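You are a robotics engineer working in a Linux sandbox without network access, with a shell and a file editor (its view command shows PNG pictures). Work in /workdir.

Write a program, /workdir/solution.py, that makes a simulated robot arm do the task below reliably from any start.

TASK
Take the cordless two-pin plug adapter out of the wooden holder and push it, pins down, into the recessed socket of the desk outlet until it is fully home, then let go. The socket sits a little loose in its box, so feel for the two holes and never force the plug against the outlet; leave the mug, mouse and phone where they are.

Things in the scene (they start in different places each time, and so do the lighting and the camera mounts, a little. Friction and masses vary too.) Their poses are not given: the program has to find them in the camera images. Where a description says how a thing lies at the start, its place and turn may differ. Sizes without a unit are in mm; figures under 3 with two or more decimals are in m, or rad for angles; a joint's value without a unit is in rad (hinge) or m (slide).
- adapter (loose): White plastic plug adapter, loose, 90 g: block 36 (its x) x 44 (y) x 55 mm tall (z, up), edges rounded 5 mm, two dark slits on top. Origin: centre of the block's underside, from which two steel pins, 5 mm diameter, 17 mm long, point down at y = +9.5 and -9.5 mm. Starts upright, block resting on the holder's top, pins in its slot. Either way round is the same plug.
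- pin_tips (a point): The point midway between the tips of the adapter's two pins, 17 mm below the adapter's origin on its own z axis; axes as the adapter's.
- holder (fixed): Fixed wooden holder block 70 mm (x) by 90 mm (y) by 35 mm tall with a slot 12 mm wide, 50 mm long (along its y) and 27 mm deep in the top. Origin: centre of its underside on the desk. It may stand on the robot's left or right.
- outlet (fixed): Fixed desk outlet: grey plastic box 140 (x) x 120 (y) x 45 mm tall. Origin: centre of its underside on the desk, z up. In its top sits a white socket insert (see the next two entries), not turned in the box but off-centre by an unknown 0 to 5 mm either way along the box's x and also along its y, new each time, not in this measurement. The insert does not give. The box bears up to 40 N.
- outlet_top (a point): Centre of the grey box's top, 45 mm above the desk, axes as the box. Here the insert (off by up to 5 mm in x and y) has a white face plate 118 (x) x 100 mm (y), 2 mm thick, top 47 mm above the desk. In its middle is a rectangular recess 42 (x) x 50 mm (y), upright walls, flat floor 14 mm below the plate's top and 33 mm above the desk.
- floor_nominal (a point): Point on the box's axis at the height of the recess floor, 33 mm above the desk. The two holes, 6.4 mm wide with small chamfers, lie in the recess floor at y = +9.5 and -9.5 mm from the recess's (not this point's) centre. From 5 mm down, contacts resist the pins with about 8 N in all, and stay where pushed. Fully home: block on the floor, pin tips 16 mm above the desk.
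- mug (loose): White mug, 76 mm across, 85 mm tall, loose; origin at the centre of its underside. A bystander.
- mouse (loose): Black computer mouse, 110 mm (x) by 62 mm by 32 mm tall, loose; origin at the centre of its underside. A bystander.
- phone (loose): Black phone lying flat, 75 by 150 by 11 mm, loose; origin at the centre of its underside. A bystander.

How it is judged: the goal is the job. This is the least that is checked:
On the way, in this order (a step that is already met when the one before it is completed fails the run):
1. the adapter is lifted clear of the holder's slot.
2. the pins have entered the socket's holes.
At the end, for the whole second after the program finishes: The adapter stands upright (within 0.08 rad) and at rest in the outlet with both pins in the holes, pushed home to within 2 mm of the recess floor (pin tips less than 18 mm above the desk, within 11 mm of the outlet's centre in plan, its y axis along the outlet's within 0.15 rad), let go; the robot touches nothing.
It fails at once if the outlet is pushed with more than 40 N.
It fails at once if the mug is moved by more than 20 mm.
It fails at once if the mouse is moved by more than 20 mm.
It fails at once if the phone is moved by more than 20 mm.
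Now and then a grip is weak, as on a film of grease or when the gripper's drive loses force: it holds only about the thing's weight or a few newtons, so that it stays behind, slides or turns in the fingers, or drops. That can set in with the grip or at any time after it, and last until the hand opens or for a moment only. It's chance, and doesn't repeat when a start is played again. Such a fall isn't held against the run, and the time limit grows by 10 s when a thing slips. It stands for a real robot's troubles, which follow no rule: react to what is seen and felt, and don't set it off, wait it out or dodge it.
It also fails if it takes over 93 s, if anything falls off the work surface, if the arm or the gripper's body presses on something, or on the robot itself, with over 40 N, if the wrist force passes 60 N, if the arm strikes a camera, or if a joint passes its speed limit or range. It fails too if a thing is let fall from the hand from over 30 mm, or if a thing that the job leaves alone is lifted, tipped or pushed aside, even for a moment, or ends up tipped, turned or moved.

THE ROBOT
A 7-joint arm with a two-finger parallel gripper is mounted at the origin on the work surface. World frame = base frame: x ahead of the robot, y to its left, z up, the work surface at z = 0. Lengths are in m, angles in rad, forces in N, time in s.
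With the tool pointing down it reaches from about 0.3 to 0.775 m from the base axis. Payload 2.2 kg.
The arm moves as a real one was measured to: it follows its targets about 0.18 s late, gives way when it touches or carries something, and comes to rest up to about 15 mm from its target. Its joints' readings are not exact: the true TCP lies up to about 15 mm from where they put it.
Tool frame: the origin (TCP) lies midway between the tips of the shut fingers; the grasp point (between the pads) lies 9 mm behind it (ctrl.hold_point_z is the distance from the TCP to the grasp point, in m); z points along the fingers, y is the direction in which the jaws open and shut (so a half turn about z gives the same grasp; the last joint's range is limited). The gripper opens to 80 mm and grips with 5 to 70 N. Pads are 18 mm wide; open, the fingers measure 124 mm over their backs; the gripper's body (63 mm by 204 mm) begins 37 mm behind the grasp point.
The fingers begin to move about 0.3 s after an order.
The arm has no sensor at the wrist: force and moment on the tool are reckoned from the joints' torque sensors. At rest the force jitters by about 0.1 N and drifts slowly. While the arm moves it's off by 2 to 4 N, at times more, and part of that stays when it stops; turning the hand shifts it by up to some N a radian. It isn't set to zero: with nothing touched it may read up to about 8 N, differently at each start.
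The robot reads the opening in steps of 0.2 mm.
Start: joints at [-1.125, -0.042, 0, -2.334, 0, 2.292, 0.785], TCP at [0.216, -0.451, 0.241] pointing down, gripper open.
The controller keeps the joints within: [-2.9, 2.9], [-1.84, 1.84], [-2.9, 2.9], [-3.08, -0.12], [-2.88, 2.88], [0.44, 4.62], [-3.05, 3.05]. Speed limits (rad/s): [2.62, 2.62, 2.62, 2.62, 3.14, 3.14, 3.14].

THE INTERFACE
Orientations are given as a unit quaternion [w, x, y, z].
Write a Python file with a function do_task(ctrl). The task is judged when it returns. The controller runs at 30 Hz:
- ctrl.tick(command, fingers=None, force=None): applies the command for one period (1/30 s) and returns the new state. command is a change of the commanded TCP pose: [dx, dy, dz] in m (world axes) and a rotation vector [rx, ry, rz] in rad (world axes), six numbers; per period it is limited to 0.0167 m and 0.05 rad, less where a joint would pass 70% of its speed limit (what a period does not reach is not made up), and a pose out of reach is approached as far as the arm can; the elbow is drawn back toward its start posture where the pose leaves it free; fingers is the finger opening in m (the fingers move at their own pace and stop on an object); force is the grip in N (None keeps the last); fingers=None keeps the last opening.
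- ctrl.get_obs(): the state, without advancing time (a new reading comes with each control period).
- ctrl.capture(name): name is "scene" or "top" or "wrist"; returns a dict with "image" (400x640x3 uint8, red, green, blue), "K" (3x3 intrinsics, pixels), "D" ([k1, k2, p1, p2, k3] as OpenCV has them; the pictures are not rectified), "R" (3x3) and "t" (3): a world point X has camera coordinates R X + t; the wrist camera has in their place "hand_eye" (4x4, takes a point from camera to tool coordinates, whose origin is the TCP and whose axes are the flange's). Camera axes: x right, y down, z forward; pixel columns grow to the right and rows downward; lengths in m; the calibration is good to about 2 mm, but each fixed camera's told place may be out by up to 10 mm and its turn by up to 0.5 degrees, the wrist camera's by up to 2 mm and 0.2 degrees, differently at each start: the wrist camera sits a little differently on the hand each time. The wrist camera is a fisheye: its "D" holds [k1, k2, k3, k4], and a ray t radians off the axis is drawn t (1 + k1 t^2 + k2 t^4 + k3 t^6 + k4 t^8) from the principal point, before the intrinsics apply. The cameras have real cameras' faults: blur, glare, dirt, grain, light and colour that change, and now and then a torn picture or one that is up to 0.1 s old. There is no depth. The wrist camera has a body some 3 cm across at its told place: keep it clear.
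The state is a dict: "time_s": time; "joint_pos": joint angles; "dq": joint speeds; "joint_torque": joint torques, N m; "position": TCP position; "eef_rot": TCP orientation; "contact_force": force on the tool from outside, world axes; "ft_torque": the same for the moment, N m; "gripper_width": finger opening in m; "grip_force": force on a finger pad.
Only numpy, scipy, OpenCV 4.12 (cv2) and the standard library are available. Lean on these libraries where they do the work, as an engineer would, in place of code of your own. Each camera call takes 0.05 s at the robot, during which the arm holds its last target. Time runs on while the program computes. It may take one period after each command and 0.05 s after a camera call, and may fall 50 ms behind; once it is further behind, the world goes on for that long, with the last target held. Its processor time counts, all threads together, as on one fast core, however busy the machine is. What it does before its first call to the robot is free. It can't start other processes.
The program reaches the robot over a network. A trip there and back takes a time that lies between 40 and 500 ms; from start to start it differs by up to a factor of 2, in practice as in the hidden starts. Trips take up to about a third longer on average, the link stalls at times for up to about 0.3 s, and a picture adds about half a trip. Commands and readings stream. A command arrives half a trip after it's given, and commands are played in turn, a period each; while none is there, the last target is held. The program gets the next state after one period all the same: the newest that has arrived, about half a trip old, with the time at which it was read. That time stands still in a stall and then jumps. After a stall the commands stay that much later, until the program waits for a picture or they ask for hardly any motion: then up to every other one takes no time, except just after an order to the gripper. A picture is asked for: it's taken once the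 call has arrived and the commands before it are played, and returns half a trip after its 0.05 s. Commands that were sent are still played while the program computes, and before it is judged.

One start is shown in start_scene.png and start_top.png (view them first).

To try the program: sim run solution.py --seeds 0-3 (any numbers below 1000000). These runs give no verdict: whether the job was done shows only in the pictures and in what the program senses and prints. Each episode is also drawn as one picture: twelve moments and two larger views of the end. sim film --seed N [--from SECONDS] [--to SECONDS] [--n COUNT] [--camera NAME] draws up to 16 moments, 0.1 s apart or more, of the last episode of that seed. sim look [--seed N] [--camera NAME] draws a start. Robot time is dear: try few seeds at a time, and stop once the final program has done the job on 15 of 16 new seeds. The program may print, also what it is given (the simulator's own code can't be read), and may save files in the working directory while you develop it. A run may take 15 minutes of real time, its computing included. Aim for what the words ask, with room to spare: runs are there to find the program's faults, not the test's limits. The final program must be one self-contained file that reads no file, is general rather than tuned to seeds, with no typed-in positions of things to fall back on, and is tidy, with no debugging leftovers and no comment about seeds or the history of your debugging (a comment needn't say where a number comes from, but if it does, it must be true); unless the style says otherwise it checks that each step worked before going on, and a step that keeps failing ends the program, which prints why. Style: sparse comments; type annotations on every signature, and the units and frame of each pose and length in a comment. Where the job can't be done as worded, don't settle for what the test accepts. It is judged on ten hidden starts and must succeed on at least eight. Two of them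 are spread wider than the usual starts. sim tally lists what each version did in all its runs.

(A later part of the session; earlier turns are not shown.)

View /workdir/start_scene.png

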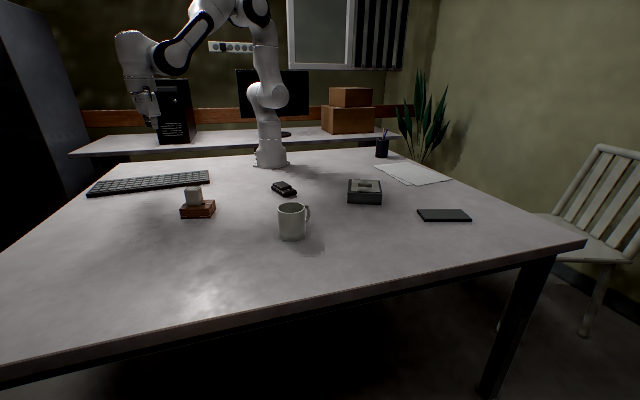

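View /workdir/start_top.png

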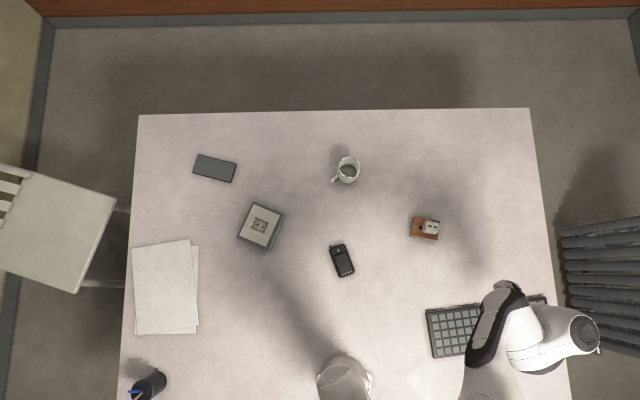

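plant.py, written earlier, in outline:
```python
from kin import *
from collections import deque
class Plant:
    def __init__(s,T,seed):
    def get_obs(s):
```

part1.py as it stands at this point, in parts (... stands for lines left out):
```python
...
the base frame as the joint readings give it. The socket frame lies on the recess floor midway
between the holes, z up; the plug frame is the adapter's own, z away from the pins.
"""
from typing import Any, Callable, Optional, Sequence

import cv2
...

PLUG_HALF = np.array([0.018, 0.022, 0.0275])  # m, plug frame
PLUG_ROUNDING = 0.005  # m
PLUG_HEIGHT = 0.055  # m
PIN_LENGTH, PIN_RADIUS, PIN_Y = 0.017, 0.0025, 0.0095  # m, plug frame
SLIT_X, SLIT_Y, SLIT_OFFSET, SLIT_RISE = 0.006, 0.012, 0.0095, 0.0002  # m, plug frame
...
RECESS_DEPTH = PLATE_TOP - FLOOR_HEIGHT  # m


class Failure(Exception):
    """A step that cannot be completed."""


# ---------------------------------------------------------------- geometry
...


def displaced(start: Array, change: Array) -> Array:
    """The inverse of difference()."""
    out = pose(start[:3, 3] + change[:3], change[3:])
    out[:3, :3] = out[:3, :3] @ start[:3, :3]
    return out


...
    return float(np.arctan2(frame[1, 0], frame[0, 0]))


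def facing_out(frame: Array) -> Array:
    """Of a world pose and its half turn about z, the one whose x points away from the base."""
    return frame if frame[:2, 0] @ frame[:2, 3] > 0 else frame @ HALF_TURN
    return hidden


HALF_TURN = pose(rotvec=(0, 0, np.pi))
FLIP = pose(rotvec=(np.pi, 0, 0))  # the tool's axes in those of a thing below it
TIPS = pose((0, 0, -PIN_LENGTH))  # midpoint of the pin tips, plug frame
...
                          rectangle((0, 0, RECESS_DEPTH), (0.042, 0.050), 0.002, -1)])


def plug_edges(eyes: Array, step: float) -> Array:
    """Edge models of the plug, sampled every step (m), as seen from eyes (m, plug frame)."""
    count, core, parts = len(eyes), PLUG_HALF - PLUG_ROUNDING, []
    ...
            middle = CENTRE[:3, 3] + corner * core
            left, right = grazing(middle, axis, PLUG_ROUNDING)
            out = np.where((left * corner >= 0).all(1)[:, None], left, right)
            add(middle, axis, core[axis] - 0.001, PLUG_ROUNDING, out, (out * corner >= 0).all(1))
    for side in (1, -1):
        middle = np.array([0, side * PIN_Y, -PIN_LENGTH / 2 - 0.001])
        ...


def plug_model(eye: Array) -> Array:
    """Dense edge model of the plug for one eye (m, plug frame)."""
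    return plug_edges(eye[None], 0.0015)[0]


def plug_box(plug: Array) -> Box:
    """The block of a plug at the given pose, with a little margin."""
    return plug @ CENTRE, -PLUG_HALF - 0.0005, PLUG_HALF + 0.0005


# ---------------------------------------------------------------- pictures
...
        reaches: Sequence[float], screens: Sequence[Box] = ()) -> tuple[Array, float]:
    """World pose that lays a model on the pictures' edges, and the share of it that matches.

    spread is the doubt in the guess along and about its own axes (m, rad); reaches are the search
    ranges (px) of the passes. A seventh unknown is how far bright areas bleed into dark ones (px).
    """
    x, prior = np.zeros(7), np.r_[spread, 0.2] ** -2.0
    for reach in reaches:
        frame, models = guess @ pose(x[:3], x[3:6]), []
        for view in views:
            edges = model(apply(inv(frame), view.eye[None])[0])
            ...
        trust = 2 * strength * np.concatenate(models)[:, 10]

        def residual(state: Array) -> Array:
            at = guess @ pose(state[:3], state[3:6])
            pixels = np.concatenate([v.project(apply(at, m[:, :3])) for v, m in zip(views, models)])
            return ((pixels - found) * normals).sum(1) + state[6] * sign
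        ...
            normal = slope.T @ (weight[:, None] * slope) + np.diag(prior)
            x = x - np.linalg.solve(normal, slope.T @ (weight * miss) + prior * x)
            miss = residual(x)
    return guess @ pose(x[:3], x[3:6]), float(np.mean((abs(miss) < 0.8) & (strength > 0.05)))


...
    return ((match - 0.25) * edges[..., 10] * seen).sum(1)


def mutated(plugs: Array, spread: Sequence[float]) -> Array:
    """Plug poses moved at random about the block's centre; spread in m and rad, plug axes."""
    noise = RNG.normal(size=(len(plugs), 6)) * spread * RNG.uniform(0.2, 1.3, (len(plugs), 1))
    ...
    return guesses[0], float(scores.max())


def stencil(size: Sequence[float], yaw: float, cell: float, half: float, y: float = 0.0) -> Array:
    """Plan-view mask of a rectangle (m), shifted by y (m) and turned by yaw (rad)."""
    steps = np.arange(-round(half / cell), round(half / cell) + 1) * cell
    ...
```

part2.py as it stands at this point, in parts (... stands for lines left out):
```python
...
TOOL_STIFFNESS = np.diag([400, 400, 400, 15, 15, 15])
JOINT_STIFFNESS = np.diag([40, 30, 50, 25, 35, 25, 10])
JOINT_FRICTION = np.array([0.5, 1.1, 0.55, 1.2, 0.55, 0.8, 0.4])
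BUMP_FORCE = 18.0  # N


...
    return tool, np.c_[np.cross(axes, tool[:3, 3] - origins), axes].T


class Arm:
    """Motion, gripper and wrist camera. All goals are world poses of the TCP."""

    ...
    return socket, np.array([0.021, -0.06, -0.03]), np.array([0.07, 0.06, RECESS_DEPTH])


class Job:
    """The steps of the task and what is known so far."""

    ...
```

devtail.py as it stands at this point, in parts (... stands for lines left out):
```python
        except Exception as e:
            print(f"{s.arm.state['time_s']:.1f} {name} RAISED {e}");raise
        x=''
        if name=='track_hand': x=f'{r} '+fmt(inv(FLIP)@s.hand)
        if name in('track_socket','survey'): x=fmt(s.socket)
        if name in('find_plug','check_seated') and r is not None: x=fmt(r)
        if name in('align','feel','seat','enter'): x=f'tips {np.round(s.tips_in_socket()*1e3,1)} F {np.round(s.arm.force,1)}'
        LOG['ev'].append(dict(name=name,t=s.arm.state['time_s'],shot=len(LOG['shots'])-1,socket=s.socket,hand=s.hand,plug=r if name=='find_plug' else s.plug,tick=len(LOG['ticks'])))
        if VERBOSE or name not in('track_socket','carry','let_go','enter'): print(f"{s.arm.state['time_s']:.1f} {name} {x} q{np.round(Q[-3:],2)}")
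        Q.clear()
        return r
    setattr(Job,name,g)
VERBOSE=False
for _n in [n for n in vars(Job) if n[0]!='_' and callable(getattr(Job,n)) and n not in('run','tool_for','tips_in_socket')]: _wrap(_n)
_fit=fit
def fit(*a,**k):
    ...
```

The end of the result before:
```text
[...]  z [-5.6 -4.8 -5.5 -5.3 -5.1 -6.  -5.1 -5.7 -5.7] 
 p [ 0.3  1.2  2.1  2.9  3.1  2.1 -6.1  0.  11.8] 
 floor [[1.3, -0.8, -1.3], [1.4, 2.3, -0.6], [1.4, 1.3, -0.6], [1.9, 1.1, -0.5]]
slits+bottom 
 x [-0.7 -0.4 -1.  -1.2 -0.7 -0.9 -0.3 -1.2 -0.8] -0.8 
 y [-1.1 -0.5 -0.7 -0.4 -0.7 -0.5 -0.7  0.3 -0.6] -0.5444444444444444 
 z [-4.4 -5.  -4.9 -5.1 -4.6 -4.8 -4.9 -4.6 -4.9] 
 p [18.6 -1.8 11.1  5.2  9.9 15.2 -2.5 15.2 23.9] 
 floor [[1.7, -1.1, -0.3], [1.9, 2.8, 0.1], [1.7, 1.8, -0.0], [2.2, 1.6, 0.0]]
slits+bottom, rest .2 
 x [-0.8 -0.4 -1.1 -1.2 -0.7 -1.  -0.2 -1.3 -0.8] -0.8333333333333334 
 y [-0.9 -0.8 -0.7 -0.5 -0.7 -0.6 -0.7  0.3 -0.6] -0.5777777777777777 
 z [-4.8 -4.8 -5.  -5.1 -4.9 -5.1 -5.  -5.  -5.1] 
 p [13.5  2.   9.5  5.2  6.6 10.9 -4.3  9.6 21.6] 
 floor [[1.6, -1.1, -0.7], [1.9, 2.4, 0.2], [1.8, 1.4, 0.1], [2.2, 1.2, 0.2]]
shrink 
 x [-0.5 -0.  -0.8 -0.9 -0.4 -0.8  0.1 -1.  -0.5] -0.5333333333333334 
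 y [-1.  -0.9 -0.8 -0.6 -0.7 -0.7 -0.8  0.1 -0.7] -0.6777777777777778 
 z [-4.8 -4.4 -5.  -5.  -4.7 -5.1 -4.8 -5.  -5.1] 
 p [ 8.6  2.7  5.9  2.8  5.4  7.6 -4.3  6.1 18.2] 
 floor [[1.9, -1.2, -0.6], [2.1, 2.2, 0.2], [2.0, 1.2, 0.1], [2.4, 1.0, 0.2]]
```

```bash
cd /workdir; cat > t10.py <<'E'
import plant,kin,sys
from plant import Kx,Kq,Dx,Dq,F0,deque
exec(open('part1.py').read()+open('part2.py').read())
from multiprocessing import Pool
class CP(plant.Plant):
    def setup(s,hole,mu): s.hole,s.mu=hole,mu;s.lam=np.zeros(10);s.Fb=deque([np.zeros(3)]*len(s.buf));s.path=[]
    def get_obs(s):
        o=super().get_obs();o['contact_force']=s.Fb[0];return o
    def tick(s,d,**k):
        s.T=displaced(s.T,np.asarray(d));A,J=kinematics(s.qc);P=np.linalg.pinv(J);e=np.zeros(7);e[2]=-s.qc[2];s.qc=s.qc+P@difference(s.T,A)+.03*(np.eye(7)-P@J)@e
        A,J=kinematics(s.q);K=J.T@Kx@J+Kq;Di=inv(J.T@Dx@J+Dq+K*DT);tau=K@(s.qc-s.q)-s.b
        l=A[:3,2]*.048;p=A[:3,3]+l;Jt=J[:3]+np.cross(J[3:].T,l).T;r=p[:2]-s.hole[:2];R=norm(r)+1e-9;z=p[2]-s.hole[2];s.path.append(np.r_[r,z])
        if R>.0013: n=np.array([0,0,1.]);gap=z
        elif R>.0007: n=np.r_[-r/R,1]/2**.5;gap=(z+.0013-R)/2**.5
        else: n=np.array([0,0,1.]);gap=z+.005
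        if z<-.0008: n=np.array([0,0,1.]);gap=z+.005
        t1=np.cross(n,[0,1,0]);t1/=norm(t1);B=np.array([n,t1,np.cross(n,t1)]);G=np.vstack([np.eye(7),B@Jt]);W=G@Di@G.T;v0=G@Di@tau;v0[7]+=gap/DT*(1 if gap>0 else .3);lam=s.lam
        for it in range(20):
            for i in range(7): lam[i]=min(max(lam[i]-(v0[i]+W[i]@lam)/W[i,i],-s.f[i]),s.f[i])
            lam[7]=max(lam[7]-(v0[7]+W[7]@lam)/W[7,7],0)
            t=lam[8:]-(v0[8:]+W[8:]@lam)/max(W[8,8],W[9,9]);lam[8:]=t*min(1,s.mu*lam[7]/(norm(t)+1e-12))
        s.q=s.q+Di@(tau+G.T@lam)*DT;s.buf.append(s.q);s.buf.popleft();s.t+=DT
        s.Fb.append(B.T@lam[7:]+np.linalg.pinv(J.T)[:3]@lam[:7]*.45);s.Fb.popleft()
        return s.get_obs()
def trial(a):
    seed,c=a;r=np.random.default_rng(seed+5);S=pose([r.uniform(.4,.62),r.uniform(-.3,.3),.033],(0,0,r.uniform(-.4,.4)))
    p=CP(S@pose((0,0,.09))@FLIP,seed);p.buf=deque([p.q]*int(r.integers(6,18)));an=r.uniform(0,6.3)
    p.setup(S[:3,3]+np.r_[np.cos(an),np.sin(an),0]*r.uniform(.0013,.0025),r.uniform(.3,.8))
    j=Job(p);j.socket=S;arm=j.arm;point=j.hand@TIPS;arm.settle(j.tool_for(raised(S,.014)),.001,point,.06,1.5)
    height=j.tips_in_socket()[2];free=[arm.force];sl=0;N,mu,w,grow,tap,tw,lead,circ=c;drag=np.zeros(2)
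    sp=lambda t:min(grow*max(t,0),.003)*np.array([np.cos(w*t),np.sin(w*t)])
    while sl<10:
        tips=j.tips_in_socket()
        if tips[2]<-.0025:return sl
        if tips[2]>.002: free.append(arm.force)
        else: sl+=DT
        load=(arm.force-np.median(free[-15:],0))[2];rate=np.clip(.002*(load-N),-.01,.01);height+=rate*DT
        here,ahead=sp(sl-.7),sp(sl-.7+lead);vel=(ahead-here)/lead
        want=here-tips[:2]+.7*vel;drag+=.3*(mu*N*want/max(norm(want),.001)*(sl>.7)-drag);on=min(max(sl-.7,0),1)
        goal=j.tool_for(S@pose((*here,height)));send=arm.send
        extra=np.r_[S[:3,:3]@np.r_[drag/600+on*circ*np.array([np.cos(tw*sl),np.sin(tw*sl)]),on*tap*np.sin(tw*sl)],0,0,0]
        arm.send=lambda cmd:send(displaced(cmd,extra));arm.steer(goal,point,S[:3,:3]@np.r_[vel,rate],True,N*min(sl,1));arm.send=send
    return 14
if __name__=='__main__':
  with Pool(4) as P:
    for c in eval(sys.argv[1]):
        t=np.array(P.map(trial,[(s,c) for s in range(24)]));print(c,t.mean().round(1),np.median(t).round(1),(t>12).sum(),flush=True)
E
time OMP_NUM_THREADS=1 python3 t10.py "[(5,0,4,.0009,0,0,.3,0),(3,0,2,.0005,0,0,.3,0),(3,.6,2,.0005,0,0,.3,0),(3,1,2,.0005,0,0,.3,0),(3,.6,4,.0007,0,0,.3,0),(3,1,4,.0007,0,0,.3,0),(3,0,2,.0005,.006,9,.3,0),(3,0,2,.0005,.009,12,.3,0),(3,0,2,.0005,0,9,.3,.006),(3,0,2,.0003,0,9,.3,.008),(3,0,1.5,.0003,0,6,.3,.007),(4,0,1.5,.0003,0,12,.3,.009)]"
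```

```text
(5, 0, 4, 0.0009, 0, 0, 0.3, 0) 12.3 14.0 20
(3, 0, 2, 0.0005, 0, 0, 0.3, 0) 11.6 14.0 17
(3, 0.6, 2, 0.0005, 0, 0, 0.3, 0) 8.4 6.8 10
(3, 1, 2, 0.0005, 0, 0, 0.3, 0) 6.4 4.7 5
(3, 0.6, 4, 0.0007, 0, 0, 0.3, 0) 10.8 14.0 17
(3, 1, 4, 0.0007, 0, 0, 0.3, 0) 6.9 4.5 8
(3, 0, 2, 0.0005, 0.006, 9, 0.3, 0) 10.0 11.5 12
(3, 0, 2, 0.0005, 0.009, 12, 0.3, 0) 8.6 6.0 10
(3, 0, 2, 0.0005, 0, 9, 0.3, 0.006) 6.6 3.9 7
(3, 0, 2, 0.0003, 0, 9, 0.3, 0.008) 5.6 4.1 3
(3, 0, 1.5, 0.0003, 0, 6, 0.3, 0.007) 5.6 5.1 2
(4, 0, 1.5, 0.0003, 0, 12, 0.3, 0.009) 4.9 3.0 3

real	2m18.837s
user	8m18.666s
sys	0m0.655s
```

```bash
cd /workdir; sed -i 's/on\*circ\*np.array/on*min(circ[0]+circ[1]*(sl-.7),circ[2])*np.array/' t10.py; time OMP_NUM_THREADS=1 python3 t10.py "[(4,0,1.5,0,0,12,.3,(.007,.0015,.016)),(4,0,1.5,.0003,0,12,.3,(.007,.0015,.014)),(4,0,1.5,0,0,9,.3,(.006,.0015,.014)),(3,0,1.5,0,0,9,.3,(.006,.0015,.014)),(4,0,1.5,0,0,6,.3,(.006,.001,.013)),(4,0,1.5,0,0,15,.3,(.008,.002,.018)),(5,0,1.5,0,0,12,.3,(.008,.002,.016)),(3,0,1.5,0,0,12,.3,(.008,.002,.016)),(4,0,1.5,.0003,0,9,.3,(.007,.001,.012))]"
```

```text
(4, 0, 1.5, 0, 0, 12, 0.3, (0.007, 0.0015, 0.016)) 3.9 2.8 1
(4, 0, 1.5, 0.0003, 0, 12, 0.3, (0.007, 0.0015, 0.014)) 3.5 2.9 0
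(4, 0, 1.5, 0, 0, 9, 0.3, (0.006, 0.0015, 0.014)) 4.8 3.3 2
(3, 0, 1.5, 0, 0, 9, 0.3, (0.006, 0.0015, 0.014)) 5.7 3.1 5
(4, 0, 1.5, 0, 0, 6, 0.3, (0.006, 0.001, 0.013)) 4.9 3.0 3
(4, 0, 1.5, 0, 0, 15, 0.3, (0.008, 0.002, 0.018)) 2.9 2.4 0
(5, 0, 1.5, 0, 0, 12, 0.3, (0.008, 0.002, 0.016)) 3.5 2.5 1
(3, 0, 1.5, 0, 0, 12, 0.3, (0.008, 0.002, 0.016)) 3.2 2.8 0
(4, 0, 1.5, 0.0003, 0, 9, 0.3, (0.007, 0.001, 0.012)) 4.8 3.9 1

real	1m23.095s
user	4m58.731s
sys	0m0.532s
```

```bash
cd /workdir; python3 - <<'E'
s=open('part1.py').read()
def rep(a,b):
    global s
    assert s.count(a)==1,a
    s=s.replace(a,b)
rep('''    out = pose(start[:3, 3] + change[:3], change[3:])
    out[:3, :3] = out[:3, :3] @ start[:3, :3]
''','''    out = pose(start[..., :3, 3] + change[..., :3], change[..., 3:6])
    out[..., :3, :3] = out[..., :3, :3] @ start[..., :3, :3]
''')
rep('"""The inverse of difference()."""','"""The inverse of difference(); also takes stacks."""')
rep('Callable, Optional','Callable, Iterator, Optional')
rep('''def facing_out(''','''def azimuth(frame: Array) -> float:
    """Bearing (rad) of a world pose from the base."""
    return float(np.arctan2(frame[1, 3], frame[0, 3]))


def wrapped(angle: float) -> float:
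    return (angle + np.pi) % (2 * np.pi) - np.pi


def tilt(axis: Array) -> Array:
    """Rotation vector (rad) that takes the z axis straight to a unit axis."""
    sine = np.hypot(axis[0], axis[1])
    return np.array([-axis[1], axis[0], 0]) * np.arctan2(sine, axis[2]) / max(sine, 1e-9)


def facing_out(''')
rep('''HALF_TURN = pose(''','''def box_distance(points: Array, box: Box) -> Array:
    """Distance (m) of points from a box; all in one frame."""
    frame, lower, upper = box
    local = apply(inv(frame), points)
    return norm(local - np.clip(local, lower, upper), axis=-1)


HALF_TURN = pose(''')
rep('''            add(middle, axis, core[axis] - 0.001, PLUG_ROUNDING, out, (out * corner >= 0).all(1))''',
'''            add(middle, axis, core[axis] - 0.001, PLUG_ROUNDING - OUTLINE_INSET, out,
                (out * corner >= 0).all(1))''')
rep('''PLUG_HEIGHT = 0.055''','''OUTLINE_INSET = 0.00015  # m by which the outline in a picture falls short of the true one
PLUG_HEIGHT = 0.055''')
rep('''    """Dense edge model of the plug for one eye (m, plug frame)."""
    return plug_edges(eye[None], 0.0015)[0]
''','''    """Dense edge model of the plug for one eye (m, plug frame).

    Shading blurs the block's outline, so above its foot the outline counts less than the slits.
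    """
    edges = plug_edges(eye[None], 0.0015)[0]
    edges[(edges[:, 9] == 0) & (edges[:, 2] > PLUG_ROUNDING), 10] *= 0.3
    return edges
''')
rep('''along and about its own axes (m, rad)''','''along and about the world's axes (m, rad)''')
rep('frame, models = guess @ pose(x[:3], x[3:6]), []','frame, models = displaced(guess, x), []')
rep('at = guess @ pose(state[:3], state[3:6])','at = displaced(guess, state)')
rep('return guess @ pose(x[:3], x[3:6]), float','return displaced(guess, x), float')
a=s.index('def mutated');b=s.index('def stencil')
s=s[:a]+'''def mutated(plugs: Array, spread: Sequence[float], copies: int = 1) -> Array:
    """Copies of plug poses moved at random about the block's centre; spread in m, rad, world."""
    plugs = np.tile(plugs, (copies, 1, 1))
    noise = RNG.normal(size=(len(plugs), 6)) * spread * RNG.uniform(0.2, 1.3, (len(plugs), 1))
    return displaced(plugs @ CENTRE, noise) @ inv(CENTRE)


def search_plug(views: Sequence[View], guesses: Array, spread: Sequence[float],
                blurs: Sequence[float], screens: Sequence[Box] = ()) -> tuple[Array, float]:
    """Best world pose of the plug and its score, bred from guesses in rounds of less blur (px)."""
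    for blur in blurs:
        scores = sum(score_plug(view, guesses, blur, screens) for view in views) / len(views)
        elite = guesses[np.argsort(-scores)[:40]]
        guesses = np.concatenate([elite, mutated(elite, np.multiply(spread, blur / blurs[0]), 10)])
    return guesses[0], float(scores.max())


'''+s[b:]
s+='''def local_contrast(views: Sequence[View], height: float) -> tuple[Array, Array]:
    """Log brightness of the desk against its surroundings at a height (m), and the world points."""
    plans = [view.plan((*DESK_CENTRE, height), DESK_HALF, DESK_CELL) for view in views]
    grey = cv2.cvtColor(np.median([rgb for rgb, _ in plans], axis=0), cv2.COLOR_RGB2GRAY)
    background = cv2.medianBlur(grey.astype(np.uint8), 51).astype(np.float32)
    return np.log((grey + 10) / (background + 10)), plans[0][1]


def changed_spots(before: Sequence[View], after: Sequence[View]) -> Iterator[Array]:
    """World points (m) where the desk looks changed, the clearest first."""
    (old, grid), (new, _) = local_contrast(before, 0.03), local_contrast(after, 0.03)
    change = cv2.GaussianBlur(new - old, (0, 0), 0.7) - cv2.GaussianBlur(new - old, (0, 0), 6)
    clutter = cv2.morphologyEx(old, cv2.MORPH_GRADIENT, np.ones((3, 3), np.uint8))
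    energy = cv2.GaussianBlur(abs(change) / (1 + 3 * clutter), (0, 0), 3.5)
    while energy.max() > 0:
        spot = grid[np.unravel_index(energy.argmax(), energy.shape)]
        yield spot
        energy[norm(grid - spot, axis=-1) < 0.06] = 0


'''
rep('''

class Failure(''','''DESK_CENTRE, DESK_HALF, DESK_CELL = (0.525, 0.0), (0.375, 0.6), 0.004  # m, world: searched area


class Failure(''')
open('part1.py','w').write(s)

s=open('part2.py').read()
s=s[:s.index('class Arm:')]
rep('''BUMP_FORCE =''','''JOINT_LOWER = np.array([-2.9, -1.84, -2.9, -3.08, -2.88, 0.44, -3.05])  # rad
JOINT_UPPER = np.array([2.9, 1.84, 2.9, -0.12, 2.88, 4.62, 3.05])  # rad
BUMP_FORCE =''')
s+='''def route(start: Array, goal: Array, speed: float) -> Array:
    """World TCP poses, one a period, of a smooth straight move at a mean speed (m/s).

    A large turn about the vertical goes the way round that the last joint allows.
    """
    ends = []
    for tool in (start, goal):
        lean = tilt(-tool[:3, 2])
        middle = azimuth(tool) + np.pi / 4
        yaw = middle + wrapped(heading(pose(rotvec=-lean) @ tool) - middle)
        ends.append(np.r_[tool[:3, 3], lean, yaw])
    change = ends[1] - ends[0]
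    if abs(wrapped(change[6])) < 0.5:
        change[6] = wrapped(change[6])
    length = norm(change[:3])
    seconds = max(length / speed, norm(change[3:6]) / 0.5, abs(change[6]) / 0.8,
                  np.sqrt(4 * length), 0.2)
    u = np.linspace(0, 1, round(seconds / DT) + 1)[1:, None]
    steps = ends[0] + change * u * u * (3 - 2 * u)
    return pose(steps[:, :3], steps[:, 3:6]) @ pose(rotvec=steps[:, 6:] * (0, 0, 1)) @ FLIP


def rehearse(joints: Array, goal: Array) -> Optional[Array]:
    """Joint angles (rad) after a move to a world TCP pose; None if the joints cannot follow."""
    for target in [*route(kinematics(joints)[0], goal, 0.25)[::3], goal, goal]:
        tool, jacobian = kinematics(joints)
        solver = np.linalg.pinv(jacobian)
        elbow_pull = (np.eye(7) - solver @ jacobian)[:, 2] * -0.09 * joints[2]
        step = solver @ difference(target, tool) + elbow_pull
        joints = joints + step
        margin = np.minimum(joints - JOINT_LOWER, JOINT_UPPER - joints).min()
        if margin < 0.08 or abs(step).max() > 0.19:
            return None
    return joints


class Arm:
    """Motion, gripper and wrist camera. All goals are world poses of the TCP."""

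    def __init__(self, ctrl: Any) -> None:
        self.ctrl = ctrl
        self.state = ctrl.get_obs()
        self.lean = np.zeros(3)  # rad: the hand's true tilt against its reading, arm-plane axes
        self.command = self.tool
        self.trim = np.zeros(6)  # learnt offset of the command from the goal; m, rad, world axes
        self.assist = np.zeros(6)  # further offset that takes up joint friction; likewise
        self.held_width: Optional[float] = None  # m

    def leaned(self, tool: Array, sign: int = 1) -> Array:
        """A world TCP pose with the hand's lean added or (sign -1) taken out."""
        lean = pose(rotvec=(0, 0, azimuth(tool)))[:3, :3] @ self.lean
        return displaced(tool, np.r_[0, 0, 0, sign * lean])

    def level(self, upright: Array) -> Array:
        """Learn the lean from the measured world pose of an upright thing; returns it corrected."""
        before = self.tool
        self.lean = pose(rotvec=(0, 0, -azimuth(before)))[:3, :3] @ -tilt(upright[:3, 2])
        self.command = self.leaned(self.command)
        return self.tool @ inv(before) @ upright

    @property
    def tool(self) -> Array:
        turn = Rotation.from_quat(self.state["eef_rot"], scalar_first=True)
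        return self.leaned(pose(self.state["position"], turn.as_rotvec()))

    @property
    def force(self) -> Array:
        return np.asarray(self.state["contact_force"])

    def send(self, command: Array, **gripper: Optional[float]) -> None:
        last = self.leaned(self.command, -1)
        change = difference(self.leaned(command, -1), last)
        change /= max(1.0, norm(change[:3]) / 0.016, norm(change[3:]) / 0.048)
        self.state = self.ctrl.tick(change, **gripper)
        self.command = self.leaned(displaced(last, change))
        if self.held_width and self.state["gripper_width"] < self.held_width - 0.01:
            self.held_width = None
            raise Mishap("the plug slipped out of the fingers")

    def wait(self, seconds: float) -> None:
        for _ in range(round(seconds / DT)):
            self.send(self.command)

    def guard(self, free_force: Array, limit: float = BUMP_FORCE) -> None:
        """Drop the load on the tool and give up the step if the force (N) strays too far."""
        if norm(self.force - free_force) > limit:
            self.move(self.tool, guarded=False)
            raise Mishap("the hand met an unexpected force")

    def move(self, goal: Array, speed: float = 0.25, guarded: bool = True) -> None:
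        """Smooth straight move at a mean speed (m/s), without feedback."""
        free_force = self.force
        if norm(goal[:3, 3] - self.command[:3, 3]) > 0.15:
            self.trim[:] = 0
        self.assist[:] = 0
        for command in route(self.command, displaced(goal, self.trim), speed):
            self.send(command)
            if guarded:
                self.guard(free_force)

    def steer(self, goal: Array, point: Array, velocity: Sequence[float] = (0, 0, 0),
              push: Optional[float] = None, rub: Sequence[float] = (0, 0)) -> Array:
        """One period of feedback on a point (pose, tool frame); returns its error (m, rad, world).

        velocity (m/s, world) is the goal's. If the point is to push down (N), its height is left
        alone and the sideways give is cancelled. rub (m, world) is added to the command.
        """
        tool = self.tool
        error = difference(goal @ point, tool @ point)
        if push is not None:
            error[2] = 0
        lever = tool[:3, :3] @ point[:3, 3]
        wanted = np.r_[error[:3] - np.cross(error[3:] / 2, lever), error[3:] / 2]
        self.trim += DT * np.clip(wanted, *np.outer((-1, 1), [0.004] * 3 + [0.03] * 3))
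        jacobian = kinematics(self.state["joint_pos"])[1]
        give = jacobian @ inv(jacobian.T @ TOOL_STIFFNESS @ jacobian + JOINT_STIFFNESS)
        travel = np.linalg.pinv(jacobian) @ (wanted + 0.7 * np.r_[velocity, 0, 0, 0])
        friction = give @ (0.55 * JOINT_FRICTION * np.clip(travel / 0.004, -1, 1))
        load = np.array([0, 0, -(push or 0.0)])
        sag = give @ jacobian.T @ np.r_[load, np.cross(lever, load)] * (1, 1, 0, 1, 1, 1)
        self.assist += 0.5 * (friction + sag + 0.2 * wanted - self.assist)
        self.send(displaced(goal, self.trim + self.assist + np.r_[rub, 0, 0, 0, 0]))
        return error

    def settle(self, goal: Array, tolerance: float, speed: float, patience: float,
               point: Array = np.eye(4)) -> None:
        """Move (m/s), then correct for up to patience (s) until the point is within tolerance (m)."""
        self.move(goal, speed)
        self.wait(0.4)
        free_force, good = self.force, 0
        for _ in range(round(patience / DT)):
            error = self.steer(goal, point)
            self.guard(free_force)
            close = norm(error[:3] * (1, 1, 0.5)) < tolerance and norm(error[3:]) < 0.025
            good = good + 1 if close else 0
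            if good > 5:
                break

    def rest(self) -> None:
        """Wait until the arm stands still."""
        recent = []
        for _ in range(60):
            self.send(self.command)
            recent.append(self.state["position"])
            if len(recent) > 8 and np.ptp(recent[-6:], axis=0).max() < 0.0004:
                break

    def look(self) -> View:
        """A wrist picture taken at rest."""
        self.rest()
        shot = self.ctrl.capture("wrist")
        self.state = self.ctrl.get_obs()
        view = View(shot, self.tool, self.state["gripper_width"])
        behind = difference(self.command, view.tool)
        if not self.held_width and (norm(behind[:3]) > 0.03 or norm(behind[3:]) > 0.1):
            self.command = view.tool  # the controller has dropped part of a move
        return view

    def fingers(self, opening: float, force: Optional[float] = None) -> None:
        """Order an opening (m) and a grip (N), and wait for the fingers to stop."""
        self.held_width = None
        self.send(self.command, fingers=opening, force=force)
        widths = [self.state["gripper_width"]]
        for _ in range(75):
            self.send(self.command)
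            widths.append(self.state["gripper_width"])
            moved = abs(widths[-1] - widths[0]) > 0.003
            if abs(widths[-1] - opening) < 0.003 or (moved and np.ptp(widths[-14:]) < 0.0005):
                break


# ---------------------------------------------------------------- the job

GRIP_FORCE = 60.0  # N
OPENING = 0.078  # m
STANDOFF = pose((0, 0, -0.045))  # tool frame: where the hand pauses before and after a grasp
TRAVEL_HEIGHT = 0.16  # m, world: with the TCP this high a held plug clears the mug
FEEL_FORCE, SEAT_FORCE, FORCE_LIMIT = 4.0, 19.0, 31.0  # N on the outlet
ENTERED = 0.0025  # m: pin tips this far below the floor are in the holes
ATTEMPTS = 6

# Spheres that cover the open fingers, the gripper's body and the flange: centre, radius (m, tool).
HAND_SPHERES = np.array(
    [(0, y, -0.009, 0.011) for y in (-0.047, 0.047)]
    + [(0, y, -0.032, 0.013) for y in (-0.05, 0.05)]
    + [(x, y, z, 0.012) for x in (-0.02, 0.02) for y in np.linspace(-0.09, 0.09, 9)
       for z in (-0.058, -0.1)]
    + [(0, 0, -0.14, 0.045), (0, 0, -0.2, 0.05)])
# Points (m, plug frame) on which the plug can rest.
PLUG_HULL = np.array(
    [(x, y, z) for x in (-0.018, 0, 0.018) for y in (-0.022, 0, 0.022)
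     for z in (0, PLUG_HALF[2], PLUG_HEIGHT)] + [(0, y, -PIN_LENGTH) for y in (-PIN_Y, PIN_Y)])


def grasp_pose(quarter_turns: int, pitch: float) -> Array:
    """The TCP in the plug frame: jaws across y or (odd turns) x, hand pitched (rad) off its axis."""
    return (pose((0, 0, 0.037), (0, 0, quarter_turns * np.pi / 2)) @ pose(rotvec=(0, pitch, 0))
            @ FLIP @ pose((0, 0, 0.005)))


def squared(hand: Array) -> Array:
    """A plug pose in the tool frame, turned about its centre to lie flat between the pads."""
    across = hand[:3, abs(hand[1, :3]).argmax()]
    turn = np.cross(across * np.sign(across[1]), (0, 1, 0))
    return displaced(hand @ CENTRE, np.r_[0, 0, 0, turn]) @ inv(CENTRE)


def pointing_down(point: Sequence[float], yaw: float) -> Array:
    """World TCP pose at a point (m) with the hand vertical at a yaw (rad)."""
    return pose(point, (0, 0, yaw)) @ FLIP


class Job:
    """The steps of the task and what is known so far."""

    def __init__(self, ctrl: Any) -> None:
        self.arm = Arm(ctrl)
        self.parked = self.arm.tool  # world pose of the TCP that leaves the overhead view free
        self.overhead: list[View] = []
        self.overhead_error = np.zeros(3)  # m, world: wrist camera's places less the overhead's
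        self.dark_cells = np.zeros((0, 3))  # m, world: where other things probably stand
        self.camera = np.zeros(3)  # m, tool frame
        self.socket = self.holder = np.eye(4)  # world poses; the holder's is that of its top
        self.plug = np.eye(4)  # world pose where the plug was last known to be
        self.hand = np.eye(4)  # pose of the held plug, tool frame
        self.hand_views: list[View] = []
        self.free_force = np.zeros(3)  # N, world: the reading while nothing is touched

    # ------------------------------------------------------------ the scene

    def fixtures(self) -> list[Box]:
        """The outlet and the holder, with room for what is unknown about their places."""
        return [(self.socket, np.array([-0.075, -0.065, -0.05]), np.array([0.075, 0.065, 0.014])),
                (self.holder, np.array([-0.037, -0.055, -0.05]), np.array([0.037, 0.055, 0.0]))]

    def screens(self) -> list[Box]:
        """What hides the parts of a plug that are in the recess or the slot."""
        return [(frame, lower + 0.005, upper - (0.005, 0.005, 0.002 * (frame is self.holder)))
                for frame, lower, upper in self.fixtures()]

    def ground(self, points: Array) -> Array:
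        """World height (m) of whatever fixed thing lies under each world point."""
        def within(frame: Array, half: Sequence[float]) -> Array:
            return (abs(apply(inv(frame), points)[..., :2]) < half).all(-1)

        desk = self.socket[2, 3] - FLOOR_HEIGHT
        return desk + np.select(
            [within(self.socket, (0.021, 0.025)), within(self.socket, (0.07, 0.06)),
             within(self.holder, (0.006, 0.025)), within(self.holder, (0.035, 0.045))],
            [FLOOR_HEIGHT, PLATE_TOP, 0.008, HOLDER_TOP])

    def survey(self) -> None:
        """Find the holder and the outlet from above, then the socket from close by."""
        desk = np.array(DESK_CENTRE), DESK_HALF, DESK_CELL, np.arange(24) * np.pi / 24
        for _ in range(3):
            self.overhead = [View(self.arm.ctrl.capture("top")) for _ in range(3)]
            socket, socket_score = match_socket(self.overhead[-1], *desk)
            holder, holder_score = match_holder(self.overhead[-1], *desk)
            if socket_score > 0.55 and holder_score > 0.06:
                break
        else:
            raise Failure("the outlet or the holder is not in the overhead picture")
        socket = facing_out(socket)
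        for height in (0.13, 0.17, 0.11):
            self.arm.move(socket @ pose((0, 0, height)) @ FLIP, 0.3)
            view = self.arm.look()
            measured, quality = self.find_socket(view, socket, [])
            if quality > 0.55:
                break
        else:
            raise Failure("the socket cannot be made out from close by")
        self.socket = self.arm.level(measured)
        self.camera = view.shot["hand_eye"][:3, 3]
        self.overhead_error = self.socket[:3, 3] - socket[:3, 3]
        self.plug = self.holder = facing_out(pose(self.overhead_error) @ holder)
        contrast, grid = local_contrast(self.overhead, 0.02)
        cells = grid[cv2.erode((contrast < -0.5).astype(np.uint8), None) > 0] + self.overhead_error
        apart = np.min([box_distance(cells, box) for box in self.fixtures()], axis=0) > 0.025
        self.dark_cells = cells[apart]

    def find_socket(self, view: View, near: Array, screens: Sequence[Box]) -> tuple[Array, float]:
        """World pose of the socket within a few cm of the pose near, and how well it matches."""
        yaws = heading(near) + np.linspace(-0.2, 0.2, 9)
        rough, _ = match_socket(view, near[:3, 3], (0.13, 0.13), 0.002, yaws)
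        return fit([view], rough, socket_model, [0.01] * 3 + [0.03] * 3, (8, 5, 3, 2), screens)

    def track_socket(self, view: View, plug: Array, doubt: float) -> None:
        """Refresh the socket's pose, known to doubt (m), with the plug at a world pose."""
        screens, rough = [plug_box(plug)], doubt > 0.002
        found = [fit([view], self.socket, socket_model, [doubt] * 3 + [2 * doubt] * 3,
                     (10, 6, 3, 2) if rough else (4, 3, 2), screens)]
        if rough and found[0][1] < 0.8:
            found.append(self.find_socket(view, self.socket, screens))
        socket, quality = max(found, key=lambda result: result[1])
        if quality > 0.4:
            self.socket = socket

    # ------------------------------------------------------------ the free plug

    def find_upright_plug(self) -> Array:
        """World pose of the plug as it stands in the holder."""
        for height in (0.125, 0.15, 0.11):
            self.arm.move(self.holder @ pose((-0.01, 0, height)) @ FLIP, 0.3)
            view = self.arm.look()
            rough, score = match_slits(view, self.holder)
            guesses = mutated(rough, [0.003, 0.003, 0.005, 0.005, 0.005, 0.04], 600)
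            rough, _ = search_plug([view], guesses, [0.001] * 3 + [0, 0, 0.02], (1.6, 1.3, 1))
            plug, quality = fit([view], rough, plug_model, [0.005] * 3 + [0.01, 0.01, 0.05], (3, 2))
            if score > 0.5 and quality > 0.35:
                self.holder = plug
                return plug
        raise Failure("the plug cannot be made out in the holder")

    def resting_poses(self, spot: Array, count: int) -> Array:
        """Random world poses in which the plug could have come to rest around a world point (m)."""
        faces = np.array([(0, 0, 0), (0, np.pi / 2, 0), (np.pi / 2, 0, 0), (np.pi, 0, 0)])
        face = RNG.choice(4, count, p=(0.2, 0.4, 0.35, 0.05))
        yaw = RNG.uniform(-np.pi, np.pi, (count, 1)) * (0, 0, 1)
        lean = RNG.normal(size=(count, 3)) * (0.3, 0.3, 0) * (RNG.random((count, 1)) < 0.3)
        centres = spot + RNG.normal(size=(count, 3)) * (0.014, 0.014, 0)
        plugs = pose(centres, lean) @ pose(rotvec=yaw) @ pose(rotvec=faces[face]) @ inv(CENTRE)
        hull = apply(plugs, PLUG_HULL)
        plugs[:, 2, 3] += (self.ground(hull) - hull[..., 2]).max(1)
        return plugs

    def examine(self, spot: Array) -> Optional[Array]:
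        """World pose of the plug if it lies, any way up, around a world point (m)."""
        yaw, views = np.arctan2(spot[1], spot[0]), []
        above = pointing_down((*spot[:2], TRAVEL_HEIGHT), yaw)
        for offset in ((-0.09, 0.05, 0.01), (-0.02, -0.01, 0.01)):
            self.arm.move(above @ pose(offset), 0.3)
            views.append(self.arm.look())
        screens, spread = self.screens(), [0.003] * 3 + [0.06] * 3
        guesses = [self.resting_poses(spot, 12000)]
        for seat in (self.holder, self.socket, raised(self.socket, PIN_LENGTH)):
            if norm(seat[:2, 3] - spot[:2]) < 0.05:
                guesses.append(mutated(seat, [0.004, 0.004, 0.004, 0.12, 0.12, 0.1], 1000))
        rough, _ = search_plug(views, np.concatenate(guesses), spread, (3, 2.5, 2, 1.6), screens)
        turns = Rotation.create_group("O").as_rotvec()
        rivals = rough @ CENTRE @ pose(rotvec=turns) @ inv(CENTRE)
        rivals = mutated(rivals, [0.004] * 3 + [0.05] * 3, 150)
        plug, score = search_plug(views, np.concatenate([rough[None], rivals]),
                                  np.multiply(spread, 0.6), (2, 1.8, 1.5, 1.2, 1, 1), screens)
        return plug if score > 25 else None

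    def likely_spots(self) -> Iterator[Array]:
        """World points (m) at which to look for a plug that has left the hand."""
        last = (self.plug @ CENTRE)[:3, 3]
        seats = [seat[:3, 3] for seat in (self.holder, self.socket)]
        if last[2] < 0.125 or any(norm(seat[:2] - last[:2]) < 0.01 for seat in seats):
            yield last
        self.arm.move(self.parked, 0.3)
        self.arm.rest()
        now = [View(self.arm.ctrl.capture("top")) for _ in range(3)]
        spots = (spot + self.overhead_error for spot in changed_spots(self.overhead, now))
        spots = [spot for spot in spots if 0.28 < norm(spot[:2]) < 0.8
                 and norm(spot[:2] - last[:2]) < 0.35 and norm(spot[:2] - seats[0][:2]) > 0.03]
        yield from [*spots[:2], *seats]

    def find_lost_plug(self) -> Array:
        for spot in self.likely_spots():
            plug = self.examine(spot)
            if plug is not None:
                return plug
        raise Failure("the plug cannot be found")

    # ------------------------------------------------------------ grasping

    def crowding(self, tool: Array) -> float:
        """Cost of the hand's nearness to things at a world TCP pose; infinite if it would touch."""
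        spheres = np.vstack([HAND_SPHERES, [*self.camera, 0.022]])
        centres, radii = apply(tool, spheres[:, :3]), spheres[:, 3]
        heights = centres[:, 2] - radii - (self.socket[2, 3] - FLOOR_HEIGHT)
        gap = min(heights.min(), *((box_distance(centres, box) - radii).min()
                                   for box in self.fixtures()))
        beside = norm(centres[:, None, :2] - self.dark_cells[:, :2], axis=-1) - radii[:, None]
        lowest = heights[beside.min(1, initial=1) < 0.015].min(initial=1)
        if gap < 0.002 or lowest < 0.036:
            return np.inf
        return 30 * max(0.008 - gap, 0) + 0.25 * (lowest < 0.09)

    def plan_grasp(self, plug: Array) -> Array:
        """The easiest grasp (TCP in the plug frame) that is clear both here and in the socket."""
        def effort(tool: Array) -> float:
            lean = norm(tilt(-tool[:3, 2]))
            twist = abs(wrapped(heading(tool) - azimuth(tool)))
            return np.inf if lean > 1.1 else lean ** 2 + 0.12 * twist + self.crowding(tool)

        options = []
        for quarter_turns in range(4):
            for pitch in np.linspace(-1.1, 1.1, 23):
                grasp = grasp_pose(quarter_turns, pitch)
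                cost = effort(plug @ grasp) + 0.3 * (quarter_turns % 2) + 0.5 * abs(pitch)
                for socket in (self.socket, self.socket @ HALF_TURN) if cost < np.inf else ():
                    options.append((cost + effort(socket @ grasp), grasp, socket))
        for cost, grasp, socket in sorted(options, key=lambda option: option[0])[:30]:
            pick, place = plug @ grasp, socket @ grasp
            if self.pins_in(plug) and plug[:3, 0] @ socket[:3, 0] < 0:
                continue
            joints = self.arm.state["joint_pos"] if cost < np.inf else None
            for goal in (aloft(pick @ STANDOFF), pick, aloft(pick), aloft(place), place):
                joints = None if joints is None else rehearse(joints, goal)
            if joints is not None:
                self.socket = socket
                return grasp
        raise Failure("the plug lies where no clear grasp can bring it to the socket")

    def grasp(self, plug: Array) -> None:
        """Take hold of the plug, which is at about a world pose."""
        arm, self.plug = self.arm, plug
        grasp = self.plan_grasp(plug)
        standoff = plug @ grasp @ STANDOFF
        if norm(difference(standoff, arm.tool)[3:]) > 0.5 or standoff[2, 3] < 0.1:
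            arm.move(aloft(standoff))
        arm.settle(standoff, 0.003, 0.12, 0.7)
        view, screens = arm.look(), self.screens()
        doubt = 0.003 + 0.005 * norm(tilt(-standoff[:3, 2]))  # m
        guesses = mutated(plug, [doubt] * 3 + [4 * doubt, 4 * doubt, 0.03], 2500)
        plug, _ = search_plug([view], guesses, [0.001] * 3 + [0.01] * 3, (2.5, 2, 1.4, 1), screens)
        plug, quality = fit([view], plug, plug_model, [0.002] * 3 + [0.015] * 3, (3, 2), screens)
        if quality < 0.35:
            raise Mishap("the plug is not where it was seen")
        self.plug = plug
        arm.settle(plug @ grasp, 0.0015, 0.05, 1.5)
        self.free_force = arm.force
        self.hand, self.hand_views = squared(inv(arm.tool) @ plug), []
        self.hand[1, 3] -= (self.hand @ CENTRE)[1, 3]
        for _ in range(2):
            arm.fingers(0.0, GRIP_FORCE)
            width = arm.state["gripper_width"]
            if abs(width - 2 * abs(self.hand[1, :3]) @ PLUG_HALF) > 0.004:
                raise Mishap("the fingers did not close on the plug")
            if arm.state["grip_force"] > GRIP_FORCE / 2:
                arm.held_width = width
                self.track_hand(arm.look())
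                return
            print("the grip is weak: gripping again")
            arm.fingers(OPENING)
        raise Mishap("the grip stays weak")

    def track_hand(self, view: View) -> None:
        """Refresh the plug's pose in the hand, where it may have slid or turned."""
        screens = [(inv(view.tool) @ frame, *corners) for frame, *corners in self.screens()[:1]]
        view = view.in_tool_frame()
        spread = [0.001, 0.001, 0.001, 0.003, 0.02, 0.003]
        kept, _ = fit([view], self.hand, plug_model, spread, (2, 2), screens)
        guesses = np.concatenate([mutated(self.hand, [0.002, 0.0007, 0.004, 0, 0.04, 0], 1000),
                                  mutated(self.hand, [0.005, 0.0007, 0.01, 0, 0.2, 0], 2500)])
        moved, _ = search_plug([view], guesses, [0.001, 0.0005, 0.001, 0, 0.02, 0],
                               (2.5, 2, 1.6, 1.3, 1), screens)
        moved, _ = fit([view], moved, plug_model, spread, (3, 2), screens)
        kept_score, moved_score = score_plug(view, np.array([kept, moved]), 1, screens)
        newest = moved if moved_score > max(1.15 * kept_score, kept_score + 6) else kept
        tops = np.array([newest, self.hand]) @ pose((0, 0, PLUG_HEIGHT))
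        if norm(np.subtract(*view.project(tops[:, :3, 3]))) > 1.2:
            self.hand, self.hand_views = newest, []
        self.hand_views = [*self.hand_views[-2:], view]
        self.hand, _ = fit(self.hand_views, squared(self.hand), plug_model,
                           [0.0015, 0.001, 0.0015, 0.004, 0.015, 0.004], (2, 2))

    def let_go(self) -> None:
        """Open the hand and back away along the fingers."""
        arm = self.arm
        arm.fingers(OPENING)
        arm.move(arm.tool @ STANDOFF, 0.12, guarded=False)

    # ------------------------------------------------------------ plugging in

    @property
    def held(self) -> Array:
        """World pose of the held plug."""
        return self.arm.tool @ self.hand

    def tips(self, plug: Array) -> Array:
        """Position (m, socket frame) of the pin tips of a plug at a world pose."""
        return (inv(self.socket) @ plug @ TIPS)[:3, 3]

    def pins_in(self, plug: Array) -> bool:
        tips = self.tips(plug)
        return bool(tips[2] < -ENTERED and norm(tips[:2]) < 0.004)

    def tool_for(self, tips: Sequence[float]) -> Array:
        """World TCP pose that holds the plug upright with its pin tips at a point (m, socket)."""
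        return self.socket @ pose(tips) @ inv(self.hand @ TIPS)

    def observe(self, doubt: float) -> None:
        """Measure the held plug and the socket, known to doubt (m), in one picture."""
        view = self.arm.look()
        self.track_hand(view)
        self.track_socket(view, view.tool @ self.hand, doubt)

    def carry(self) -> None:
        """Lift the plug clear and bring it over the socket."""
        arm, start = self.arm, self.arm.tool
        arm.move(raised(start, 0.03), 0.06)
        arm.move(aloft(raised(start, 0.03)), 0.15)
        arm.move(aloft(self.tool_for((0, 0, 0))))
        self.observe(0.005)

    def align(self) -> None:
        """Hold the pin tips just above the face plate, over the holes."""
        for _ in range(4):
            goal = self.tool_for((0, 0, RECESS_DEPTH + 0.006))
            self.arm.settle(goal, 0.001, 0.06, 1.5, self.hand @ TIPS)
            self.observe(0.002)
            upright = self.held[:3, 2] @ self.socket[:3, 2] > np.cos(0.05)
            if upright and norm(self.tips(self.held)[:2]) < 0.003:
                return
        raise Failure("the plug cannot be brought over the holes")

    def feel(self) -> None:
        """Lower the pins, and rub them lightly round on the floor until they drop into the holes."""
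        arm = self.arm
        height = self.tips(self.held)[2]  # m, of the goal over the floor
        touching, radius = 0.0, 0.006  # s; m, of the commanded circle, most of which friction eats
        forces, track = [arm.force], []
        while touching < 7.0 and height > -0.03:
            tips = self.tips(self.held)
            if tips[2] < -ENTERED - 0.0005:
                return
            if tips[2] > 0.002 and not touching:
                forces.append(arm.force)
                self.free_force = np.median(forces[-15:], axis=0)
            else:
                touching += DT
            arm.guard(self.free_force)
            rate = np.clip(0.002 * ((arm.force - self.free_force)[2] - FEEL_FORCE), -0.01, 0.01)
            height += rate * DT
            track.append(tips[:2])
            if touching > 1.3:
                swing = np.ptp(track[-15:], axis=0).mean() / 2
                radius = np.clip(radius + DT * (0.0025 - swing), 0.003, 0.014)
            circle = radius * np.array([np.cos(12 * touching), np.sin(12 * touching)])
            arm.steer(self.tool_for((0, 0, height)), self.hand @ TIPS, (0, 0, rate),
                      FEEL_FORCE * min(touching, 1.0), circle * np.clip(2 * touching - 1.6, 0, 1))

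    def enter(self) -> None:
        """Get the pins into the holes."""
        for tries_left in (2, 1, 0):
            self.align()
            self.feel()
            self.arm.move(raised(self.arm.tool, -0.003), 0.06)
            self.observe(0.001)
            if self.pins_in(self.held):
                return
            if tries_left:
                print("the pins have not found the holes: lifting and aiming again")
                self.arm.move(raised(self.arm.tool, 0.012), 0.06)
        self.arm.held_width = None
        raise Mishap("the pins do not find the holes with this grip")

    def seat(self) -> bool:
        """Push the plug in, then take the load off. Tells whether it came to a firm stop."""
        arm, (x, y, height) = self.arm, self.tips(self.held)
        heights, trim, firm = [], arm.trim.copy(), False
        for _ in range(round(8 / DT)):
            arm.guard(self.free_force, FORCE_LIMIT)
            load = (arm.force - self.free_force)[2]
            heights.append(self.tips(self.held)[2])
            stopped = len(heights) > 12 and np.ptp(heights[-12:]) < 0.0003
            wanted = SEAT_FORCE + (5 if stopped and heights[-1] > 0.0015 - PIN_LENGTH else 0)
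            firm = stopped and load > wanted - 3
            if firm or heights[-1] < -PIN_LENGTH - 0.006:
                break
            rate = np.clip(0.002 * (load - wanted), -0.016, 0.01)
            height += rate * DT
            arm.trim[:] = trim
            arm.steer(self.tool_for((x, y, height)), self.hand @ TIPS, (0, 0, rate), max(load, 0))
        self.plug = self.held
        arm.move(raised(arm.tool, -0.002), 0.06, guarded=False)
        return bool(firm)

    def plug_height(self) -> float:
        """How far (m) the released plug is seen to stand above the recess floor."""
        screens = self.screens()
        for _ in range(2):
            view = self.arm.look()
            self.track_socket(view, self.plug, 0.003)
            guesses = self.socket @ pose(np.outer(np.linspace(-0.001, 0.015, 17), (0, 0, 1)))
            guesses = mutated(guesses, [0.0005, 0.0005, 0.0005, 0, 0, 0.02], 30)
            rough, _ = search_plug([view], guesses, [0, 0, 0.0004, 0, 0, 0], (1.6, 1), screens)
            plug, quality = fit([view], rough, plug_model,
                                [0.0005, 0.0005, 0.002, 0.004, 0.004, 0.02], (2, 2), screens)
            if quality > 0.4:
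                return float((inv(self.socket) @ plug)[2, 3])
        return np.inf

    def run(self) -> None:
        arm = self.arm
        self.survey()
        plug: Optional[Array] = self.find_upright_plug()
        for _ in range(ATTEMPTS):
            try:
                if not arm.held_width:
                    self.grasp(self.find_lost_plug() if plug is None else plug)
                if not self.pins_in(self.held):
                    self.carry()
                    self.enter()
                firm = self.seat()
                self.let_go()
                if firm and self.plug_height() < 0.002:
                    print("the plug is home")
                    return
                print("the plug is not home yet")
            except Mishap as mishap:
                print(mishap)
                if not arm.held_width:
                    self.plug = self.held if self.hand_views else self.plug
                    self.let_go()
            if not arm.held_width:
                plug, self.hand_views = None, []
                arm.move(aloft(arm.command), 0.2, guarded=False)
        raise Failure(f"the plug is not home after {ATTEMPTS} attempts")


def do_task(ctrl: Any) -> None:
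    try:
        Job(ctrl).run()
    except (Failure, Mishap) as problem:
        print(f"stopped: {problem}")
'''
rep('''class Job:''','''def aloft(tool: Array) -> Array:
    """A world TCP pose raised to at least the travel height."""
    return raised(tool, max(TRAVEL_HEIGHT - tool[2, 3], 0))


class Job:''')
open('part2.py','w').write(s)
s=open('part1.py').read()
rep('''def plug_edges(''','''def socket_model(eye: Array) -> Array:
    """Edge model of the face plate and the recess's rim, the same from any eye (m)."""
    return SOCKET_EDGES


def plug_edges(''')
open('part1.py','w').write(s)

s=open('devtail.py').read()
rep("x=f'{r} '+fmt(inv(FLIP)@s.hand)","x=f'n{len(s.hand_views)} '+fmt(inv(FLIP)@s.hand)")
rep("if name in('find_plug','check_seated') and r is not None: x=fmt(r)","if name in('find_upright_plug','examine','plan_grasp') and r is not None: x=fmt(r)\n        if name=='examine': x+=f' spot {np.round(a[0],3)} sc {np.round(SC[-2:],1)}'\n        if name=='plug_height': x=f'{r*1e3:.1f}'\n        if name=='grasp': x=f'sc {np.round(SC[-2:],1)}'")
rep("s.tips_in_socket()*1e3","s.tips(s.held)*1e3")
rep("r if name=='find_plug' else s.plug","r if name in('find_upright_plug','examine') and r is not None else s.plug,holder=s.holder,arg=a[0] if name=='examine' else None,best=SB[-1] if SB else None,err=s.overhead_error,dark=s.dark_cells if name=='survey' else None")
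rep("not in('track_socket','carry','let_go','enter')","not in('track_socket','carry','let_go','observe','find_lost_plug')")
rep("not in('run','tool_for','tips_in_socket')","not in('run','tool_for','tips','pins_in','fixtures','screens','ground','find_socket','resting_poses','crowding','likely_spots')")
rep("_fit=fit","SC=[];SB=[];_sp=search_plug\ndef search_plug(*a,**k):\n    r=_sp(*a,**k);SC.append(r[1]);SB.append(r[0]);return r\n_fit=fit")
open('devtail.py','w').write(s)
E
cat > extra2.py <<'E'
# dev only: aim off on purpose, several times, to try the floor search
_enter=Job.enter
def enter(s):
    tf=Job.tool_for
    for off in ((.002,0),(-.002,.001),(0,-.002),(.0015,.0015)):
        s.tool_for=lambda t,o=off: tf(s,np.add(t,(*o,0)))
        s.align();t=s.arm.state['time_s'];s.feel();print('   OFF',off,round(s.arm.state['time_s']-t,1))
        s.arm.move(raised(s.arm.tool,.014),.06)
    del s.tool_for
    _enter(s)
Job.enter=enter
E
cat part1.py part2.py devtail.py extra2.py > dev.py; sim run dev.py --seeds 12,8 | grep -v -e drawn -e track_hand
```

```text
seed 12: ran (90.26 s, 4.07 s of it while the program computed)
  peaks (forces smoothed over 0.04 s; joint_speed as a share of its limit): {'wrist_N': 15.36, 'joint_speed': 0.35}
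  printed:
    6.6 survey 429.7 305.3 36.4 -0.0 0.0 -365.0 q[1.]
    10.0 find_upright_plug 560.7 -173.5 39.3 3.1 -2.2 -302.9 q[0.64]
    10.0 plan_grasp 0.0 -0.0 32.0 3141.6 0.0 0.0 q[]
    the grip is weak: gripping again
    19.5 grasp sc [48.8 48.8] q[]
    34.6 align tips [ 2.2  0.1 19.6] F [ 2.   2.5 -3.2] q[]
    40.5 feel tips [-0.1  0.5 -3.5] F [-0.4  0.4 -1.1] q[]
       OFF (0.002, 0) 5.9
    43.5 align tips [-2.5 -0.1 19.8] F [ 0.4  2.6 -1.1] q[]
    48.7 feel tips [-2.  -0.5 -3.2] F [4.7 2.2 1.1] q[]
       OFF (-0.002, 0.001) 5.2
    52.0 align tips [-0.2 -1.3 19.7] F [ 0.7  3.  -1.5] q[]
    59.0 feel tips [ 0.3 -0.4 -3.1] F [-1.6  3.8 -0.4] q[]
       OFF (0, -0.002) 7.0
    61.5 align tips [ 1.6  1.  21.6] F [ 0.6  1.7 -3.2] q[]
    71.4 feel tips [-2.   0.  -4.9] F [ 4.2  0.1 -1. ] q[]
       OFF (0.0015, 0.0015) 9.9
    78.1 align tips [-0.6 -0.4 20.2] F [ 1.3  2.3 -0.4] q[]
    81.9 feel tips [-0.2 -0.4 -3.2] F [ 1.1  2.9 -0.1] q[]
    82.8 enter tips [ 0.  -0.7 -5. ] F [1.2 1.6 1.3] q[]
    86.2 seat tips [  0.1  -0.3 -16.6] F [-1.5  0.5 17. ] q[]
    88.8 plug_height 0.4 q[0.85]
    the plug is home
    /workdir/d/r_1799218313.5.pkl
seed 8: ran (77.8 s, 3.24 s of it while the program computed)
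  peaks (forces smoothed over 0.04 s; joint_speed as a share of its limit): {'wrist_N': 16.62, 'joint_speed': 0.24}
  printed:
    4.1 survey 533.4 -224.7 36.2 -0.0 -0.0 -109.6 q[1.]
    6.8 find_upright_plug 436.9 201.9 37.3 1.2 3.5 308.7 q[0.98]
    6.8 plan_grasp 0.0 -0.0 32.0 3141.6 0.0 0.0 q[]
    14.1 grasp sc [65.3 60. ] q[]
    22.3 align tips [ 1.5  0.5 17.2] F [ 1.6 -0.2  1.1] q[]
    30.0 feel tips [-0.4 -0.6 -3.7] F [ 3.  -0.1  2.5] q[]
       OFF (0.002, 0) 7.7
    32.5 align tips [-2.9  0.1 19.1] F [ 5.2 -1.1  0.2] q[]
    37.6 feel tips [-1.4  0.2 -3.4] F [ 4.1 -1.9  2.3] q[]
       OFF (-0.002, 0.001) 5.1
    40.7 align tips [ 1.8 -1.7 20.5] F [ 4.1  0.1 -0.3] q[]
    49.6 feel tips [-1.7 -0.9 -3.7] F [7.5 5.  3.9] q[]
       OFF (0, -0.002) 8.8
    52.8 align tips [ 0.9  1.1 20.3] F [ 4.5 -0.5  0.1] q[]
    62.0 feel tips [-0.4  1.5 -4.4] F [ 1.1 -9.1  4.1] q[]
       OFF (0.0015, 0.0015) 9.2
    65.3 align tips [-1.6  0.  20.7] F [ 5.2 -1.5  1.8] q[]
    69.4 feel tips [-1.1  0.1 -3.1] F [ 3.3 -0.1  2.5] q[]
    70.2 enter tips [-1.6 -0.  -5.6] F [ 3.8 -0.8  2. ] q[]
    74.1 seat tips [ -0.1  -0.2 -17.2] F [ 1.9  1.  14.2] q[]
    76.3 plug_height -0.7 q[0.97]
    the plug is home
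    /workdir/d/r_1799218282.9.pkl
2 run
```

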